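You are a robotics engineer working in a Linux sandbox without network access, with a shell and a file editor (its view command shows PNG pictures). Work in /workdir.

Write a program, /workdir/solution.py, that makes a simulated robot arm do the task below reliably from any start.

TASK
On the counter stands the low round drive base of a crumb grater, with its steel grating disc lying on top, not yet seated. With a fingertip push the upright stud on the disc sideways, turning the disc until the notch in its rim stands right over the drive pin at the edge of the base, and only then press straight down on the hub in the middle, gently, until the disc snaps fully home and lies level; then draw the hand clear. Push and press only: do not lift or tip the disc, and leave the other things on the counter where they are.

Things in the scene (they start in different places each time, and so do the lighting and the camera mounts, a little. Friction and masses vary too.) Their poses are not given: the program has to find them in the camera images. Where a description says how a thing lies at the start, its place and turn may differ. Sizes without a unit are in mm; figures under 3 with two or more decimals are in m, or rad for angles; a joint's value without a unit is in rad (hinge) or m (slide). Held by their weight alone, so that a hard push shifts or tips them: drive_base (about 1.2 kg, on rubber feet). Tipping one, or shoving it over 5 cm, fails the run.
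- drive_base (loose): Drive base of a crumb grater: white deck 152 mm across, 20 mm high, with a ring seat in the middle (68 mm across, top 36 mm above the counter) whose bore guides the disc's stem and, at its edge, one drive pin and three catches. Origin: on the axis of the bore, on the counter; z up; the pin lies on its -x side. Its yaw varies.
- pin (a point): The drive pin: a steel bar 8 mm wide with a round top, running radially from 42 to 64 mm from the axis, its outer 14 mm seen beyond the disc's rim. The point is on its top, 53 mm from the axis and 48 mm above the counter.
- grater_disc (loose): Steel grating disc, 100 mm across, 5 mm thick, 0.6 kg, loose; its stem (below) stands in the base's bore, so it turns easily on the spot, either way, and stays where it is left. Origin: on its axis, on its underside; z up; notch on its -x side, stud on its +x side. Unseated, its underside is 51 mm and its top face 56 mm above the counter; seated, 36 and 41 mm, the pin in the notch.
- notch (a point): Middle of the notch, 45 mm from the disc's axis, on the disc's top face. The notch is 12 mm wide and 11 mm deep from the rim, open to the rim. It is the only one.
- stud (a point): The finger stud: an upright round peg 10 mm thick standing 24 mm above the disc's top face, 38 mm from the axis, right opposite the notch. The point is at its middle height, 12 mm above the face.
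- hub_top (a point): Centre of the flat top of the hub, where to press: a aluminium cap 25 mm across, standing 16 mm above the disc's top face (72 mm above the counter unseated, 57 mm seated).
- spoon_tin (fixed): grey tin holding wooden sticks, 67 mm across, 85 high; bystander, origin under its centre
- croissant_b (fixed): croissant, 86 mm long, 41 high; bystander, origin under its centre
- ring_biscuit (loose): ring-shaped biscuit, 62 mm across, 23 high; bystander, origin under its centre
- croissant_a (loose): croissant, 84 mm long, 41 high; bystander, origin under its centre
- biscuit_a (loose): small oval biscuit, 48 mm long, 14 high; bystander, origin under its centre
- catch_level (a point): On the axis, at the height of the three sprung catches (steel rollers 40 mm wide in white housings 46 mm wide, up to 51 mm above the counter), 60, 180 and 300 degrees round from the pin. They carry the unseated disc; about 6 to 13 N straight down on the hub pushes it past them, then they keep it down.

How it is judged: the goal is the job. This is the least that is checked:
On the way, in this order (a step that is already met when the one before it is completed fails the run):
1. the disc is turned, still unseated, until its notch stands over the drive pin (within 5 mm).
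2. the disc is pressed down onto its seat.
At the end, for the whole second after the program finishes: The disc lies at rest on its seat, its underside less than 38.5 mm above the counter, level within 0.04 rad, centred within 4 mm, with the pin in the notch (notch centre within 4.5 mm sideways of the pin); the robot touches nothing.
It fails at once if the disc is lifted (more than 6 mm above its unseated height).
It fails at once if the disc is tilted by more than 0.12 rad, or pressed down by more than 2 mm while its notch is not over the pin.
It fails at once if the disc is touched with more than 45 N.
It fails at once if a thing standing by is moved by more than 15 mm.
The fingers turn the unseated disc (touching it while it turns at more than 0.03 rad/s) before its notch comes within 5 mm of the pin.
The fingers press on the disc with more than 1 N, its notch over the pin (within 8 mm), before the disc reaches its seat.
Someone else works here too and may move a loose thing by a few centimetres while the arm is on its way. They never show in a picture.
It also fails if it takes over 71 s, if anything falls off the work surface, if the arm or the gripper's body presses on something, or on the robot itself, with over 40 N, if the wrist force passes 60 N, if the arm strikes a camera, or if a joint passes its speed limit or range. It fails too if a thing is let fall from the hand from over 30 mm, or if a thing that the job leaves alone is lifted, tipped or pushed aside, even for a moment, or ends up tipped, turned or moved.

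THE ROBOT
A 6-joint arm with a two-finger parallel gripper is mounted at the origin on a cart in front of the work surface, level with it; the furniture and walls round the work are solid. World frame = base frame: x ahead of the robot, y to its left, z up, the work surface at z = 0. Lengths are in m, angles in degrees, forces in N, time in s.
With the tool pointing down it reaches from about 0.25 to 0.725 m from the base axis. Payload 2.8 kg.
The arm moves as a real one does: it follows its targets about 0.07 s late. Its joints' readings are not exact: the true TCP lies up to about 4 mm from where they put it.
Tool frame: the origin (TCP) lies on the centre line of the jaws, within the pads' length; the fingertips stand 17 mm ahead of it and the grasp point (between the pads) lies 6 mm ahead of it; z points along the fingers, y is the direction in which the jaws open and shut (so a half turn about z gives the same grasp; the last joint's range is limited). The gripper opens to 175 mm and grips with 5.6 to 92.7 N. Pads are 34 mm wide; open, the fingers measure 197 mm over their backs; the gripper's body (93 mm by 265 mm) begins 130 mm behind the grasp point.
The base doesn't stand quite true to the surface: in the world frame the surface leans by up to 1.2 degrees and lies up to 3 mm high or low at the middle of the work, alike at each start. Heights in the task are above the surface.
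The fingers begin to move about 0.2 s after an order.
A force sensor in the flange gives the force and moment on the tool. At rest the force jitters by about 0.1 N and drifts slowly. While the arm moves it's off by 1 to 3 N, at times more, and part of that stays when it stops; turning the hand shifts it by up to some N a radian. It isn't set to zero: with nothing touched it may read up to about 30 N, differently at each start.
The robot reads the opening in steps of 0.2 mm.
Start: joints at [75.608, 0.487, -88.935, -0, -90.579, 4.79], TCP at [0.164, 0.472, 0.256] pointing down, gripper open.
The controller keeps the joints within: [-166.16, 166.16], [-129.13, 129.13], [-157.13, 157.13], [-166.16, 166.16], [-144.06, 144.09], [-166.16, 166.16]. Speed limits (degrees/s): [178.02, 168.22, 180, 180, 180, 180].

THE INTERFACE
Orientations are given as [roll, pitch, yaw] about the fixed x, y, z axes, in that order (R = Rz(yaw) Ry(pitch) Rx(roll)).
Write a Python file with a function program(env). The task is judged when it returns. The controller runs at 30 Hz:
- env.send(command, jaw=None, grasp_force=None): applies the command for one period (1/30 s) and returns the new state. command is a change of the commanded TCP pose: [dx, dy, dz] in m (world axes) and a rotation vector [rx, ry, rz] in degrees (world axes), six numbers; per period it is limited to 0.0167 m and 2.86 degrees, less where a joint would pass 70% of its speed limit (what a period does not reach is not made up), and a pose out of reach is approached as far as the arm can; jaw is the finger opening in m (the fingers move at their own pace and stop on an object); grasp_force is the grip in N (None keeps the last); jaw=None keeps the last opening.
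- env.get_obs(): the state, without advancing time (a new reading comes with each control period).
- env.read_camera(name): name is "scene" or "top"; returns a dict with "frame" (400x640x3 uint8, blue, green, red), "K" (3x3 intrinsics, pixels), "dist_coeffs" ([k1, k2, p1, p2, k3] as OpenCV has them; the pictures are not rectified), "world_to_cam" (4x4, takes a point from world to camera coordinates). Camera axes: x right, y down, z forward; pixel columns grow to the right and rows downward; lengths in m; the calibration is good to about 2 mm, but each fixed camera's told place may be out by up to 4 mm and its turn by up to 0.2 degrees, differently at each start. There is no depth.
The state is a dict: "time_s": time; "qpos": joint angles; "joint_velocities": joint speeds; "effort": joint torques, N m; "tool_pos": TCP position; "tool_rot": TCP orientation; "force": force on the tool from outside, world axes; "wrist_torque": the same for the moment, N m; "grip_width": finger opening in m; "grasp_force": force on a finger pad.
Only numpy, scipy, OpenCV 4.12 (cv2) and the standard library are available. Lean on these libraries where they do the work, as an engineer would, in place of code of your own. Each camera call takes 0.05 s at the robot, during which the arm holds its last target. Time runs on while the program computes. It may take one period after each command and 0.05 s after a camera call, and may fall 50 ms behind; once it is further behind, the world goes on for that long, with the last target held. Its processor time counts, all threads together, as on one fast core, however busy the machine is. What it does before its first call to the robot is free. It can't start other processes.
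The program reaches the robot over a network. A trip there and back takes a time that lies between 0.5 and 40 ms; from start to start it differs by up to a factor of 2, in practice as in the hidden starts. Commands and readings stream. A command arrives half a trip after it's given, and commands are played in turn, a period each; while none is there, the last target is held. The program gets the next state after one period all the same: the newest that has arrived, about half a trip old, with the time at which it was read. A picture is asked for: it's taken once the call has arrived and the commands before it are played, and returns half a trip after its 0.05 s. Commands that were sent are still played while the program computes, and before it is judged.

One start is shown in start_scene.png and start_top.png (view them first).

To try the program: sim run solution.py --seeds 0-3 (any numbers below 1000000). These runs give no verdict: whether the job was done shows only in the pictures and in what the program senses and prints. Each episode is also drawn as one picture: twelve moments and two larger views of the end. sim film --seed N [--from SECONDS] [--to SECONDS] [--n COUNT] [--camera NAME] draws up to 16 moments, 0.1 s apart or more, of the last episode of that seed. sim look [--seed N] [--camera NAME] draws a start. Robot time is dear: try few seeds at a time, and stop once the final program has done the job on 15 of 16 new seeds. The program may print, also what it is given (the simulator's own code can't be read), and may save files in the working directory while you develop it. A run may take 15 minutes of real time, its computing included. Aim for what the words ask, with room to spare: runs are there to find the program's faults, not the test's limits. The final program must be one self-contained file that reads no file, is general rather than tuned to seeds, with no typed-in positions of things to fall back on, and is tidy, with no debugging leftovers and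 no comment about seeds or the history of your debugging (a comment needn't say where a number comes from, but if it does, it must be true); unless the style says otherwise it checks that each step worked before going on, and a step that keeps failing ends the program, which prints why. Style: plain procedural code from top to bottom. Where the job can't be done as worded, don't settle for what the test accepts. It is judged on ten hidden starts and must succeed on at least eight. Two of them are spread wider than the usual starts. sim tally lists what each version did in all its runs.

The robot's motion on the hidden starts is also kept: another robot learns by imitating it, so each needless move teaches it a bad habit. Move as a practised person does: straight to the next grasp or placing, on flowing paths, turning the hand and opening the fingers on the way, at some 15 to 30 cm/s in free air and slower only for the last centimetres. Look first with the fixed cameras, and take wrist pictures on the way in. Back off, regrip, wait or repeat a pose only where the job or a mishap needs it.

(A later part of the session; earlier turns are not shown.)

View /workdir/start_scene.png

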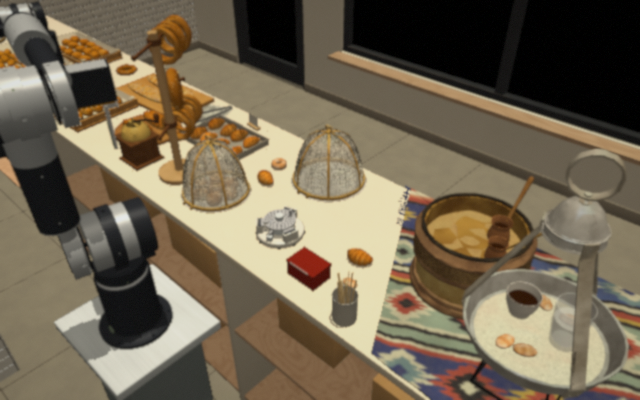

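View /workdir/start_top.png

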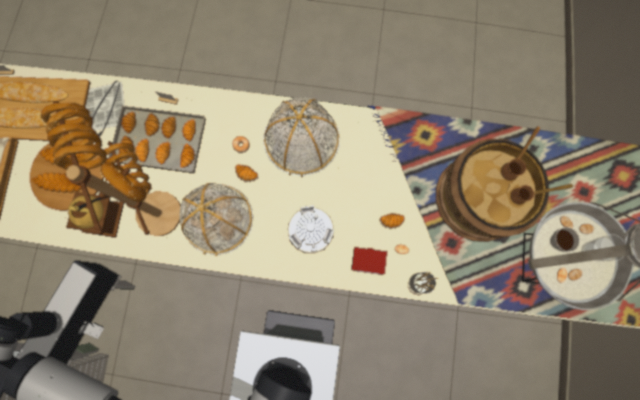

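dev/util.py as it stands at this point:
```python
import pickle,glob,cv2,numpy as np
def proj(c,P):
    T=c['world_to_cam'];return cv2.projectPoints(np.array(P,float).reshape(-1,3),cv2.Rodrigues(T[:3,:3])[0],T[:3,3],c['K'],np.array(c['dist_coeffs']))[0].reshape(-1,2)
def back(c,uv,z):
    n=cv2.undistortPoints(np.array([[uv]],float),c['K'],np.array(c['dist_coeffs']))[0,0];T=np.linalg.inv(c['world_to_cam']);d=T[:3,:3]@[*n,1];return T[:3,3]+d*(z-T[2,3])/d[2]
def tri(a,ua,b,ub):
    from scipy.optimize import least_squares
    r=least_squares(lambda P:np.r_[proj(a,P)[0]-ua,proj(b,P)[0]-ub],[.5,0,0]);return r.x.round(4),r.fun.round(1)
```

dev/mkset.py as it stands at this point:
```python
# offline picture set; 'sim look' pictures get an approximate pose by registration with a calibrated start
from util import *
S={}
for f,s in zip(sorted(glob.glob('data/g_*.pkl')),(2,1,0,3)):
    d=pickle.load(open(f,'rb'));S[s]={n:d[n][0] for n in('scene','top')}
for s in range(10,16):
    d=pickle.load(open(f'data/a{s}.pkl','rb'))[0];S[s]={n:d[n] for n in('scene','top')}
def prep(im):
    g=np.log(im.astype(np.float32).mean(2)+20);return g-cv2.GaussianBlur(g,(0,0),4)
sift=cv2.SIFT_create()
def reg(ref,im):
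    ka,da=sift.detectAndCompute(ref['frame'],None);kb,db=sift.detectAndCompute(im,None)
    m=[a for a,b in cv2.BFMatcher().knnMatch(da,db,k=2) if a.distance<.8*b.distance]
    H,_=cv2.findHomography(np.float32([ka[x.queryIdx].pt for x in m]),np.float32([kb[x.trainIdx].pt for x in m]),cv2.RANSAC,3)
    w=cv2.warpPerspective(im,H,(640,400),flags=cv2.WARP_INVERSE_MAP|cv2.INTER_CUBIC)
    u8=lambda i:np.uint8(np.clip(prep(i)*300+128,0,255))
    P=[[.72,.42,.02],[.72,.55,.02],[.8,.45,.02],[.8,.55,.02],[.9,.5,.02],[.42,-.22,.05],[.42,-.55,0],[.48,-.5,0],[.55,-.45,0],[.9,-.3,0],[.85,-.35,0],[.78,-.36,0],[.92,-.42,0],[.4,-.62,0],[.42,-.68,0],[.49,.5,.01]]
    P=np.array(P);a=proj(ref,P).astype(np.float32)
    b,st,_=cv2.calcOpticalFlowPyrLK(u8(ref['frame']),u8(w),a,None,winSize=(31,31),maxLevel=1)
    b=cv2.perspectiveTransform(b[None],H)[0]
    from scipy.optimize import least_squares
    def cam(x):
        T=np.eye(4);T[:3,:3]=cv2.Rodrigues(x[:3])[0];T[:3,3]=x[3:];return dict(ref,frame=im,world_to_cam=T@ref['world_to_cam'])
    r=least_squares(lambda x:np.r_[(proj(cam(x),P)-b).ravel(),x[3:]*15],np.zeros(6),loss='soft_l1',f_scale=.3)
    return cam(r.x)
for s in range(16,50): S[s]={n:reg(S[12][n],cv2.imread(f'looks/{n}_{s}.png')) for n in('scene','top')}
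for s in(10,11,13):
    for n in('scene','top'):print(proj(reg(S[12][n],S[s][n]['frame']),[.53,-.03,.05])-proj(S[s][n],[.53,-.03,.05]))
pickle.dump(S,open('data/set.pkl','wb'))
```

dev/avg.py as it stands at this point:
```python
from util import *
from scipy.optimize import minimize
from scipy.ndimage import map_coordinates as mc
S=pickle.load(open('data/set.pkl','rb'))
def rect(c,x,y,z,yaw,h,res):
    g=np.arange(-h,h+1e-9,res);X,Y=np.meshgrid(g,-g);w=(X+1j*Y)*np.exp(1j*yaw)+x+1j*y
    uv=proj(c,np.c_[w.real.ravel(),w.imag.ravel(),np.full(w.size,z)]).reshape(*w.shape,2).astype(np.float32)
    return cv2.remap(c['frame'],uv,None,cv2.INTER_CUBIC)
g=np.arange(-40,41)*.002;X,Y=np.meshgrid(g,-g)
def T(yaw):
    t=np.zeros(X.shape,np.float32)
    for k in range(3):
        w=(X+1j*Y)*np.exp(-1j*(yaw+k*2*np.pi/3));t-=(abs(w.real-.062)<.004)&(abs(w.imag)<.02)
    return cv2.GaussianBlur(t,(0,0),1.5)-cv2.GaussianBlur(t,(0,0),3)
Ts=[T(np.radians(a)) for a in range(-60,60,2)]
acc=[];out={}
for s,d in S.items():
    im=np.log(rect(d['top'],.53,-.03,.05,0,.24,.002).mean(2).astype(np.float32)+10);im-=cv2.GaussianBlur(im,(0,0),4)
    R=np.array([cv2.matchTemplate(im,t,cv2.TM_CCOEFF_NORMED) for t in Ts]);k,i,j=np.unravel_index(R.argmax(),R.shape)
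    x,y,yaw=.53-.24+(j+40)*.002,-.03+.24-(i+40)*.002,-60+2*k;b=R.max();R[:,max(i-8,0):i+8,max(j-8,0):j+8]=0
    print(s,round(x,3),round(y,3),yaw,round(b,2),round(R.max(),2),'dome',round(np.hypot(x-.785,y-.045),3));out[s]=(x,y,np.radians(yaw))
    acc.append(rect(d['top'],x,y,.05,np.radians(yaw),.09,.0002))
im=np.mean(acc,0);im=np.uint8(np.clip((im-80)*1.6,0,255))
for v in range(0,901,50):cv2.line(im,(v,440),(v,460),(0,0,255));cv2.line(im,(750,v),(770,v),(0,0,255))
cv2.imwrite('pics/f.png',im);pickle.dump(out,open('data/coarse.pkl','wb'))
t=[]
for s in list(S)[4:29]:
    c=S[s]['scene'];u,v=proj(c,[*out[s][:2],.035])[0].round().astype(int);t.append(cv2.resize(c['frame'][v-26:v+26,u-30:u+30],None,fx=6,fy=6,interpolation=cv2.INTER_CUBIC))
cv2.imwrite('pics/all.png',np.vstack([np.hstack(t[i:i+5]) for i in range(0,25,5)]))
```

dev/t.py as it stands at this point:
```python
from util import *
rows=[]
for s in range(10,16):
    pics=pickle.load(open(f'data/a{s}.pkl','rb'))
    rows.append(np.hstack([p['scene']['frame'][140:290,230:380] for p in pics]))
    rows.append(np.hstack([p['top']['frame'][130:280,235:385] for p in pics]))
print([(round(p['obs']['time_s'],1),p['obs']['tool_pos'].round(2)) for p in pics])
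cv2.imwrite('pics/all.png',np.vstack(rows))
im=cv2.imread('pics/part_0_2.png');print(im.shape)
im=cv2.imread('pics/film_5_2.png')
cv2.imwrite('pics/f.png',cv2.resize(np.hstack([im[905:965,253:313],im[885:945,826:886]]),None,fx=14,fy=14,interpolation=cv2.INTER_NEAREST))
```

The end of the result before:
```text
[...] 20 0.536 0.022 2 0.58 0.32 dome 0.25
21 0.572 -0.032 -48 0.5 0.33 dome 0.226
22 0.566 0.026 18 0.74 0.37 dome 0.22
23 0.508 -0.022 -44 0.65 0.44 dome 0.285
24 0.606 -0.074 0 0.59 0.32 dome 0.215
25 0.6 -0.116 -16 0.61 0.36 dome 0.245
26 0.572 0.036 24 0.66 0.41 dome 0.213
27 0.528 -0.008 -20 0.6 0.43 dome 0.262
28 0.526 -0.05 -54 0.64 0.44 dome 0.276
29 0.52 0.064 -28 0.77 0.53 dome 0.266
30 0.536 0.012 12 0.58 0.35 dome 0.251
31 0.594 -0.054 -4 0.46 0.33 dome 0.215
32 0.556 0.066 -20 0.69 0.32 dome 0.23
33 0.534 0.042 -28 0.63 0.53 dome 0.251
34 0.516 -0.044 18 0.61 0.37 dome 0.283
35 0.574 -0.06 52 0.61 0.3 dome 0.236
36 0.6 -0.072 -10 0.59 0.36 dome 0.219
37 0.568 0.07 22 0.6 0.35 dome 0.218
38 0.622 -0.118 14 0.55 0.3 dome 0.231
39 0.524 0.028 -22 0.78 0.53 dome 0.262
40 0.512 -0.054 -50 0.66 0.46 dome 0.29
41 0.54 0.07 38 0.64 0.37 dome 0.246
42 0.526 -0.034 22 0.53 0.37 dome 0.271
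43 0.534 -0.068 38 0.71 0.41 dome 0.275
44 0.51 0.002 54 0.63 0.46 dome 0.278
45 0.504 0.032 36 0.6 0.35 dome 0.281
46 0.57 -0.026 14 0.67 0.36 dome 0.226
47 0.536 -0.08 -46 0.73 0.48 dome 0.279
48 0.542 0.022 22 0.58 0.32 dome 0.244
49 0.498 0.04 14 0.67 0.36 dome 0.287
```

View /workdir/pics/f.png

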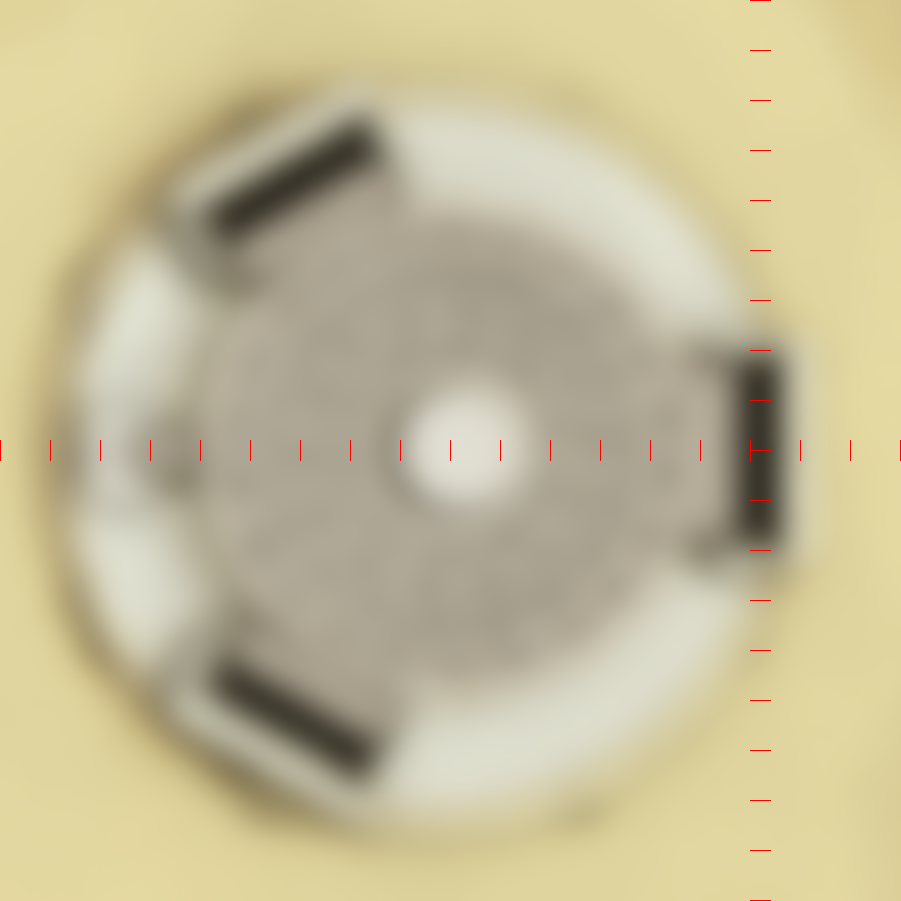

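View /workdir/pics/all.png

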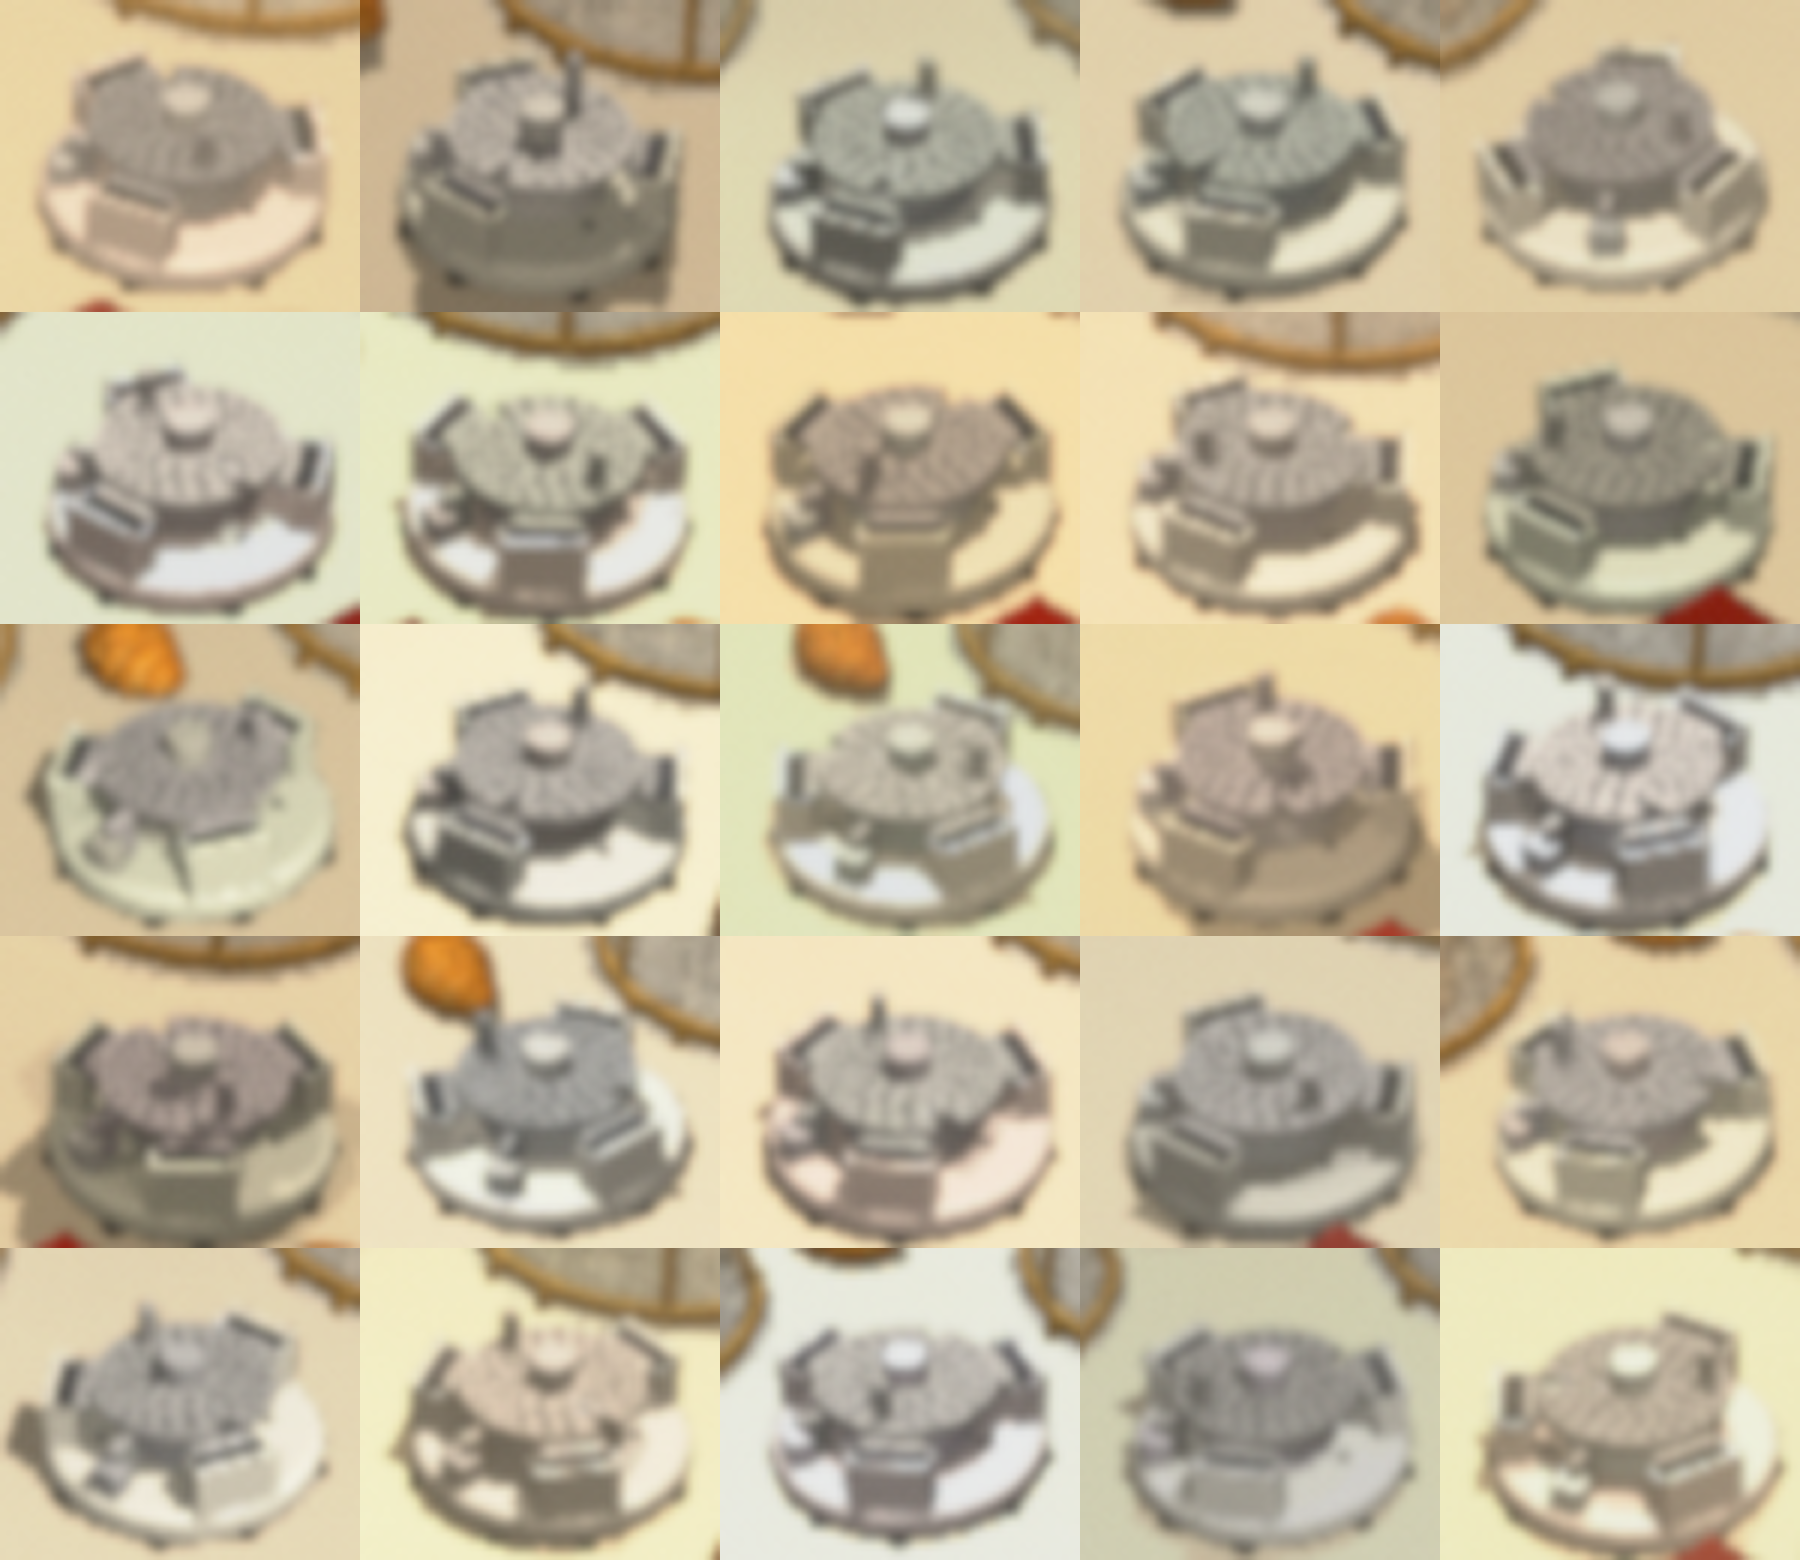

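```bash
cd /workdir; cat > dev/vis.py <<'E'
import cv2, numpy as np
G=dict(deck_r=76,deck_top=73,deck_z0=4,deck_z1=16,h0=50,h1=72,hz=50,d0=58,d1=66,dw=20,dz=50.5,r0=48,rz=50,b0=62,b1=73,bw=8,bz=32,pz=46,fr=72,frad=6,fz=4,blur=1.0)
CROP,FINE=64,5
(COUNTER,COUNTER_SHADE,DECK,DECK_SHADE,DISC,DISC_SHADE,FOOT,DECK_SIDE,WHITE_TOP,WHITE_SIDE,SLIDER,STEEL_TOP,STEEL_SIDE,BLOCK_TOP,HUB_TOP,HUB_SIDE,SEAT,LABELS)=range(18)
def ring(r,n=24): return r*np.exp(2j*np.pi*np.arange(n)/n)
def box(a,b,w): return np.array([a-1j*w,b-1j*w,b+1j*w,a+1j*w])
def prism(o,z0,z1,side,top,upper=None):
    u=o if upper is None else upper
    w=np.r_[o,u];return (np.c_[w.real,w.imag,np.repeat([z0,z1],len(o)),np.ones(len(w))],side,top)
def build():
    global FLOOR,FIT,PLATE,PEGS
    g=G
    FLOOR=[prism(ring(g['frad'],8)+f*np.exp(1j*np.pi/8*g.get('fa',0)),0,g['fz'],FOOT,FOOT) for f in ring(g['fr'],8)]+[prism(ring(g['deck_r'],36),g['deck_z0'],g['deck_z1'],DECK_SIDE,DECK_SIDE),prism(ring(g['deck_top'],36),g['deck_z1'],20,DECK,DECK)]
    FIT=[[prism(ring(34),20,51,SEAT,SEAT)],[prism(-box(42,64,4),20,g['pz'],STEEL_SIDE,STEEL_TOP)],[prism(-box(g['b0'],g['b1'],g['bw']),20,g['bz'],WHITE_SIDE,BLOCK_TOP)]]
    for t in ring(1,3):
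        FIT.append([prism(t*box(g['h0'],g['h1'],23),20,g['hz'],WHITE_SIDE,WHITE_TOP),prism(t*box(g['r0'],g['d0'],20),g['rz']-1,g['rz'],STEEL_TOP,STEEL_TOP),prism(t*box(g['d0'],g['d1'],g['dw']),g['dz']-1,g['dz'],SLIDER,SLIDER)])
    rim=50*np.exp(1j*np.linspace(-3.02,3.02,32))
    PLATE=prism(np.r_[rim,-39+6j,-39-6j],51,56,STEEL_SIDE,DISC)
    PEGS=[[prism(ring(12.5,16),56,72,HUB_SIDE,HUB_TOP)],[prism(38+ring(5,10),56,80,STEEL_SIDE,STEEL_TOP)]]
build()
def make_view(c,xy):
    T=c['world_to_cam'][:3];K=c['K'].copy();m=K@T@[*xy,.035,1]
    K[:2,2]-=np.round(m[:2]/m[2])-CROP/2
    maps=cv2.initUndistortRectifyMap(c['K'],np.array(c['dist_coeffs']),None,K,(CROP,CROP),cv2.CV_32FC1)
    im=cv2.remap(c['frame'].astype(np.float32),*maps,cv2.INTER_CUBIC).mean(2)
    Z=np.array([[FINE,0,(FINE-1)/2],[0,FINE,(FINE-1)/2],[0,0,1]])
    return dict(im=np.log(im+10),P=Z@K@T@np.diag([.001,.001,.001,1]),eye=np.linalg.inv(c['world_to_cam'])[:3,3]*1000)
def place(x,y,a):
    c,s=np.cos(np.radians(a)),np.sin(np.radians(a));return np.array([[c,-s,0,x],[s,c,0,y],[0,0,1,0],[0,0,0,1]])
def px(M,v):
    p=v@M.T;return np.int32(p[:,:2]/p[:,2:]*16)
def draw(view,p):
    x,y,yaw,turn,lx,ly=p;P=view['P'];B=place(x,y,yaw);D=place(x,y,turn)
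    lab=np.zeros((CROP*FINE,)*2,np.uint8)
    def solid(T,parts):
        M=P@T
        for v,side,top in parts:
            q=px(M,v);cv2.fillConvexPoly(lab,cv2.convexHull(q),side,shift=4);cv2.fillConvexPoly(lab,q[len(q)//2:],top,shift=4)
    def ordered(T,groups):
        e=T[:2,:2].T@(view['eye'][:2]-T[:2,3])
        return [q for g in sorted(groups,key=lambda g:g[0][0][:,:2].mean(0)@e) for q in g]
    def shade(z,label,casters):
        M=P@np.array([[1,0,lx,-lx*z],[0,1,ly,-ly*z],[0,0,0,z],[0,0,0,1]]);m=np.zeros_like(lab)
        for T,part in casters: cv2.fillConvexPoly(m,cv2.convexHull(px(M@T,part[0])),1,shift=4)
        lab[:]+=m&(lab==label)
    pegs=[(D,g[0]) for g in PEGS];upper=[(B,g[0]) for g in FIT]+[(D,PLATE)]+pegs
    shade(0,COUNTER,upper+[(B,FLOOR[-2])]);solid(B,FLOOR);shade(20,DECK,upper);solid(B,ordered(B,FIT))
    q=px(P@D,PLATE[0]);n=len(q)//2;cv2.fillPoly(lab,[q[:n]],STEEL_SIDE,shift=4);cv2.fillPoly(lab,[q[n:]],DISC,shift=4)
    shade(56,DISC,pegs);solid(D,ordered(D,PEGS))
    return lab
CELL=np.kron(np.arange(CROP*CROP).reshape(CROP,CROP),np.ones((FINE,FINE),int))*LABELS
def cover(view,p):
    c=np.bincount((CELL+draw(view,p)).ravel(),minlength=CROP*CROP*LABELS).astype(np.float32).reshape(CROP,CROP,LABELS)/FINE**2
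    return cv2.GaussianBlur(c,(7,7),G['blur']).reshape(-1,LABELS)
def shades(view,p):
    A=cover(view,p);b=np.exp(view['im']).ravel();w=np.ones_like(b)
    for _ in range(3):
        Aw=A.T*w;s=np.linalg.solve(Aw@A+.02*np.eye(LABELS),Aw@b+.02*130).astype(np.float32);w=1/(1+((A@s-b)/12)**2)
    lut=np.zeros(256,np.float32);lut[:LABELS]=s.clip(20,300);return lut
HP=2.5;SC=.03
def resid(view,p,lut):
    m=cv2.GaussianBlur(cv2.resize(cv2.LUT(draw(view,p),lut),(CROP,CROP),interpolation=cv2.INTER_AREA),(7,7),G['blur'])
    view['m']=m;r=np.log(m)-view['im'];return (r-cv2.GaussianBlur(r,(0,0),HP)).ravel()/SC
def cost(view,p,lut=None):
    return np.log1p(resid(view,p,shades(view,p) if lut is None else lut)**2).sum()
STEP=np.array([.8,.8,1,2,.04,.04])
def refine(view,p,n=6,free=range(6)):
    p=np.array(p,float);free=list(free)
    for _ in range(n):
        lut=shades(view,p);r=resid(view,p,lut);w=1/(1+r*r)
        J=np.array([(resid(view,p+d,lut)-resid(view,p-d,lut))/2 for d in np.diag(STEP)[free]])
        p[free]-=STEP[free]*np.clip(1.4*np.linalg.solve((J*w)@J.T+.3*np.eye(len(free)),(J*w)@r),-3,3)
    return p
LIGHTS=np.r_[0,ring(.3,6),ring(.65,12),ring(1.1,14)]
E
cat > dev/fit.py <<'E'
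from util import *
import vis,time,os,sys
from vis import *
from multiprocessing import Pool
cv2.setNumThreads(1)
S=pickle.load(open('data/set.pkl','rb'));C=pickle.load(open('data/coarse.pkl','rb'))
if os.path.exists('data/G.pkl'):G.update(pickle.load(open('data/G.pkl','rb')));build()
def one(s):
    x,y,yaw=C[s];t=make_view(S[s]['top'],(x,y));v=make_view(S[s]['scene'],(x,y))
    p=min(([x*1e3,y*1e3,np.degrees(yaw),0,l.real,l.imag] for l in LIGHTS),key=lambda p:cost(t,p))
    p=refine(t,p,4,[0,1,2,4,5])
    q=min((p+[a,b,0,0,0,0] for a in range(-15,16,5) for b in range(-15,16,5)),key=lambda p:cost(v,p))
    q=refine(v,q,4,[0,1])
    q=min((np.r_[q[:4],l.real,l.imag] for l in LIGHTS),key=lambda p:cost(v,p))
    q=refine(v,q,4,[0,1,2,4,5])
    A=np.arange(0,360,6);sc=0
    for w,r in((t,p),(v,q)):
        lut=shades(w,r);sc=sc+np.array([cost(w,np.r_[r[:3],a,r[4:]],lut) for a in A])
    p[3]=q[3]=A[sc.argmin()]
    return refine(t,p,8),refine(v,q,8),t,v
if __name__=='__main__':
    R=dict(zip(S,Pool(4).map(one,S)));pickle.dump(R,open('data/fit.pkl','wb'));np.set_printoptions(suppress=True,precision=2,linewidth=200)
    ims=[]
    for s,(p,q,t,v) in R.items():
        print(s,p,q-p,round(cost(t,p)),round(cost(v,q)))
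        ims.append(cv2.resize(np.hstack([np.exp(t['im']),t['m'],np.exp(v['im']),v['m']])-10,None,fx=3.7,fy=3.7,interpolation=cv2.INTER_CUBIC))
    d=np.array([q-p for p,q,_,_ in R.values()]);print(d.mean(0),d.std(0))
    cv2.imwrite('pics/all.png',np.uint8(np.hstack([np.vstack(ims[:7]),np.vstack(ims[8:15])]).clip(0,255)))
    lut=shades(v,q);t0=time.time();[resid(v,q,lut) for _ in range(100)];t1=time.time();[shades(v,q) for _ in range(100)];print((t1-t0)*10,(time.time()-t1)*10,'ms')
E
OMP_NUM_THREADS=1 OPENBLAS_NUM_THREADS=1 python3 dev/fit.py
```

View /workdir/pics/all.png

```text
2 [513.56 -24.42 -46.87   3.76  -0.02  -0.51] [-5.06  3.95  0.12 -0.86  0.01  0.  ] 1380 2919
1 [599.47 -46.37 -55.24 188.95   0.01  -0.17] [-2.66 -0.81 -0.86  1.61  0.07  0.05] 1385 2758
0 [550.86 -10.5   51.25 204.63  -0.11   0.17] [ 3.99 -3.95  0.26 -0.6   0.05  0.1 ] 1013 2714
3 [546.79  -7.39   9.29  89.14  -0.     0.05] [-3.08  0.26  0.48  1.32  0.18  0.14] 969 3410
10 [593.11 -90.33 -40.14 239.15   0.12   0.15] [ 4.08  1.49 -0.53  0.07  0.13  0.14] 934 3171
11 [582.06 -38.15 -53.88  18.01  -0.65  -0.6 ] [-2.27 -2.59  0.47  1.53 -0.03  0.01] 1694 3381
12 [529.57  24.91 -37.    32.71  -0.03   0.08] [-0.88 -6.88 -0.77 -0.96  0.16  0.1 ] 803 2291
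13 [549.1    5.44 -27.55   8.82  -0.11   0.  ] [-2.01 -0.07 -0.21 -0.85  0.22  0.14] 790 2807
14 [480.25  42.41  41.35 277.16   0.27   0.19] [ 1.65  1.   -0.05  7.84  0.08  0.11] 957 1780
15 [487.82  -7.98 -52.01  84.54  -0.01   0.19] [ 2.25 -4.64 -0.99 -0.4   0.18  0.1 ] 786 2508
16 [ 608.85 -112.82  -17.68  266.03   -0.11    0.11] [-1.92 -7.1  -0.46 -0.55  0.14  0.07] 1208 4772
17 [501.6  -27.82 -15.32 197.94  -0.17  -0.  ] [-0.39 -6.42 -0.14 -0.89  0.06  0.02] 893 2939
18 [602.75 -79.38 -48.21 154.14   1.12  -0.09] [-0.41 -8.36 -0.42  0.08 -0.92  0.13] 1269 3322
19 [504.58 -47.76 -50.49 134.65   0.13   0.09] [ 0.81 -6.21 -0.46  3.72  0.06  0.09] 804 2583
20 [536.19  23.12   2.39 321.27   0.41   0.93] [ 1.1  -5.54 -0.8  -2.11  0.02 -0.09] 1579 3400
21 [570.82 -31.49 -47.24  19.62  -0.06   0.27] [-1.59 -6.98 -0.24 -0.71  0.23  0.12] 1168 3662
22 [566.07  25.71  16.79 295.34   0.06  -0.11] [-2.07 -9.11  0.18 -0.39  0.12  0.34] 1035 3036
23 [508.67 -21.4  -44.83  53.22  -0.34  -1.27] [ 0.71 -8.7  -1.31  0.03  0.04  0.01] 1456 2593
24 [604.74 -74.01   0.59  59.86  -0.14   0.04] [-3.6  -8.29  0.27  1.2   0.18  0.18] 1402 4156
25 [ 599.87 -115.35  -15.49  249.14   -1.1    -0.1 ] [-2.4  -9.31 -0.29 -0.33  0.05  0.07] 1431 4638
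26 [571.14  35.33  23.9  113.37   0.2   -0.05] [-1.21 -8.18  0.22 -6.32  0.04  0.16] 1188 3677
27 [526.92  -8.54 -20.4   71.62  -0.09   0.26] [-2.18 -8.18 -0.64  1.15  0.12  0.07] 989 2427
28 [526.25 -49.91 -53.41 257.2   -0.19   0.15] [-1.24 -8.03 -0.56  0.49  0.08  0.  ] 1117 2544
29 [519.67  63.24 -27.32 117.56   0.09   0.1 ] [-1.01 -7.74  0.08 -1.13  0.07  0.08] 826 3048
30 [535.71  12.82  10.2   76.49  -0.1    0.61] [-0.17 -6.64  0.98  2.52  0.09  0.11] 1145 2543
31 [593.95 -53.64  -3.59  84.44  -0.18   0.17] [-1.85 -7.65  0.13 -1.85  0.09  0.12] 1559 3548
32 [556.23  66.44 -20.68 210.33   0.03   0.08] [ 0.57 -6.05 -0.65 -2.62  0.12  0.16] 847 3724
33 [533.52  41.47 -28.48 165.62   0.05   0.6 ] [ 0.13 -6.95  0.42 -2.11  0.15  0.04] 1024 2658
34 [516.22 -44.64  17.15 312.1   -0.07   0.16] [-0.13 -6.68 -0.33  1.95  0.09  0.09] 770 2431
35 [574.06 -59.95  50.99 350.74   0.15  -0.17] [-1.2  -9.29 -0.07 -0.58  0.02  0.07] 917 3784
36 [600.59 -71.25 -11.3  277.84  -0.13   0.06] [-1.53 -7.61 -0.05  0.77  0.16  0.12] 1177 3590
37 [567.28  68.85  23.06  80.29  -0.03  -0.14] [-1.3  -7.15  0.28 -4.24  0.07  0.03] 1091 3269
38 [ 620.77 -119.12   15.16  194.43    0.01   -0.2 ] [-1.26 -7.25  0.7  -0.59  0.03  0.09] 1171 4830
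39 [523.71  27.57 -22.22  80.5    0.2   -0.1 ] [ 0.12 -6.24 -0.35 -0.6   0.09  0.1 ] 818 2930
40 [512.38 -53.16 -50.37  83.97  -0.01  -0.13] [ 0.9  -6.98 -0.52 -1.08  0.09  0.14] 1033 2955
41 [539.83  69.78  37.17 248.18  -0.02  -0.06] [ 0.24 -6.81 -0.27  0.15  0.08  0.02] 1046 3854
42 [525.93 -33.85  22.21 286.03  -0.24  -0.02] [-1.14 -8.32  0.66 -1.23  0.08  0.13] 886 2964
43 [533.62 -68.67  38.63 150.9    0.05   0.13] [-0.84 -8.29  0.08  0.19  0.11  0.07] 1111 2531
44 [508.88   1.73  53.5  187.57  -0.56   0.26] [-1.49 -8.1   0.83 -1.36 -0.    0.07] 1367 3127
45 [503.31  32.3   35.4  244.37  -0.75  -0.61] [-0.27 -7.18 -0.1  -0.21  0.02  0.02] 1281 2666
46 [569.92 -24.71  13.51 272.93   0.2    0.16] [-1.35 -6.87  0.26  1.32  0.08  0.15] 1101 2714
47 [536.11 -80.12 -45.72 239.52  -0.01   0.  ] [-0.41 -7.19  0.18  0.64  0.11  0.04] 1210 2753
48 [541.44  21.34  21.81 211.42  -0.31   0.05] [-1.64 -8.46  0.29 -1.61  0.04  0.09] 1002 2735
49 [497.95  39.48  13.8  342.7    0.23   0.06] [-0.1  -6.68  0.47 -3.05  0.02  0.08] 877 3090
[-0.73 -6.06 -0.08 -0.24  0.07  0.09] [1.72 3.12 0.5  2.11 0.16 0.07]
1.3814163208007812 2.5203490257263184 ms
```

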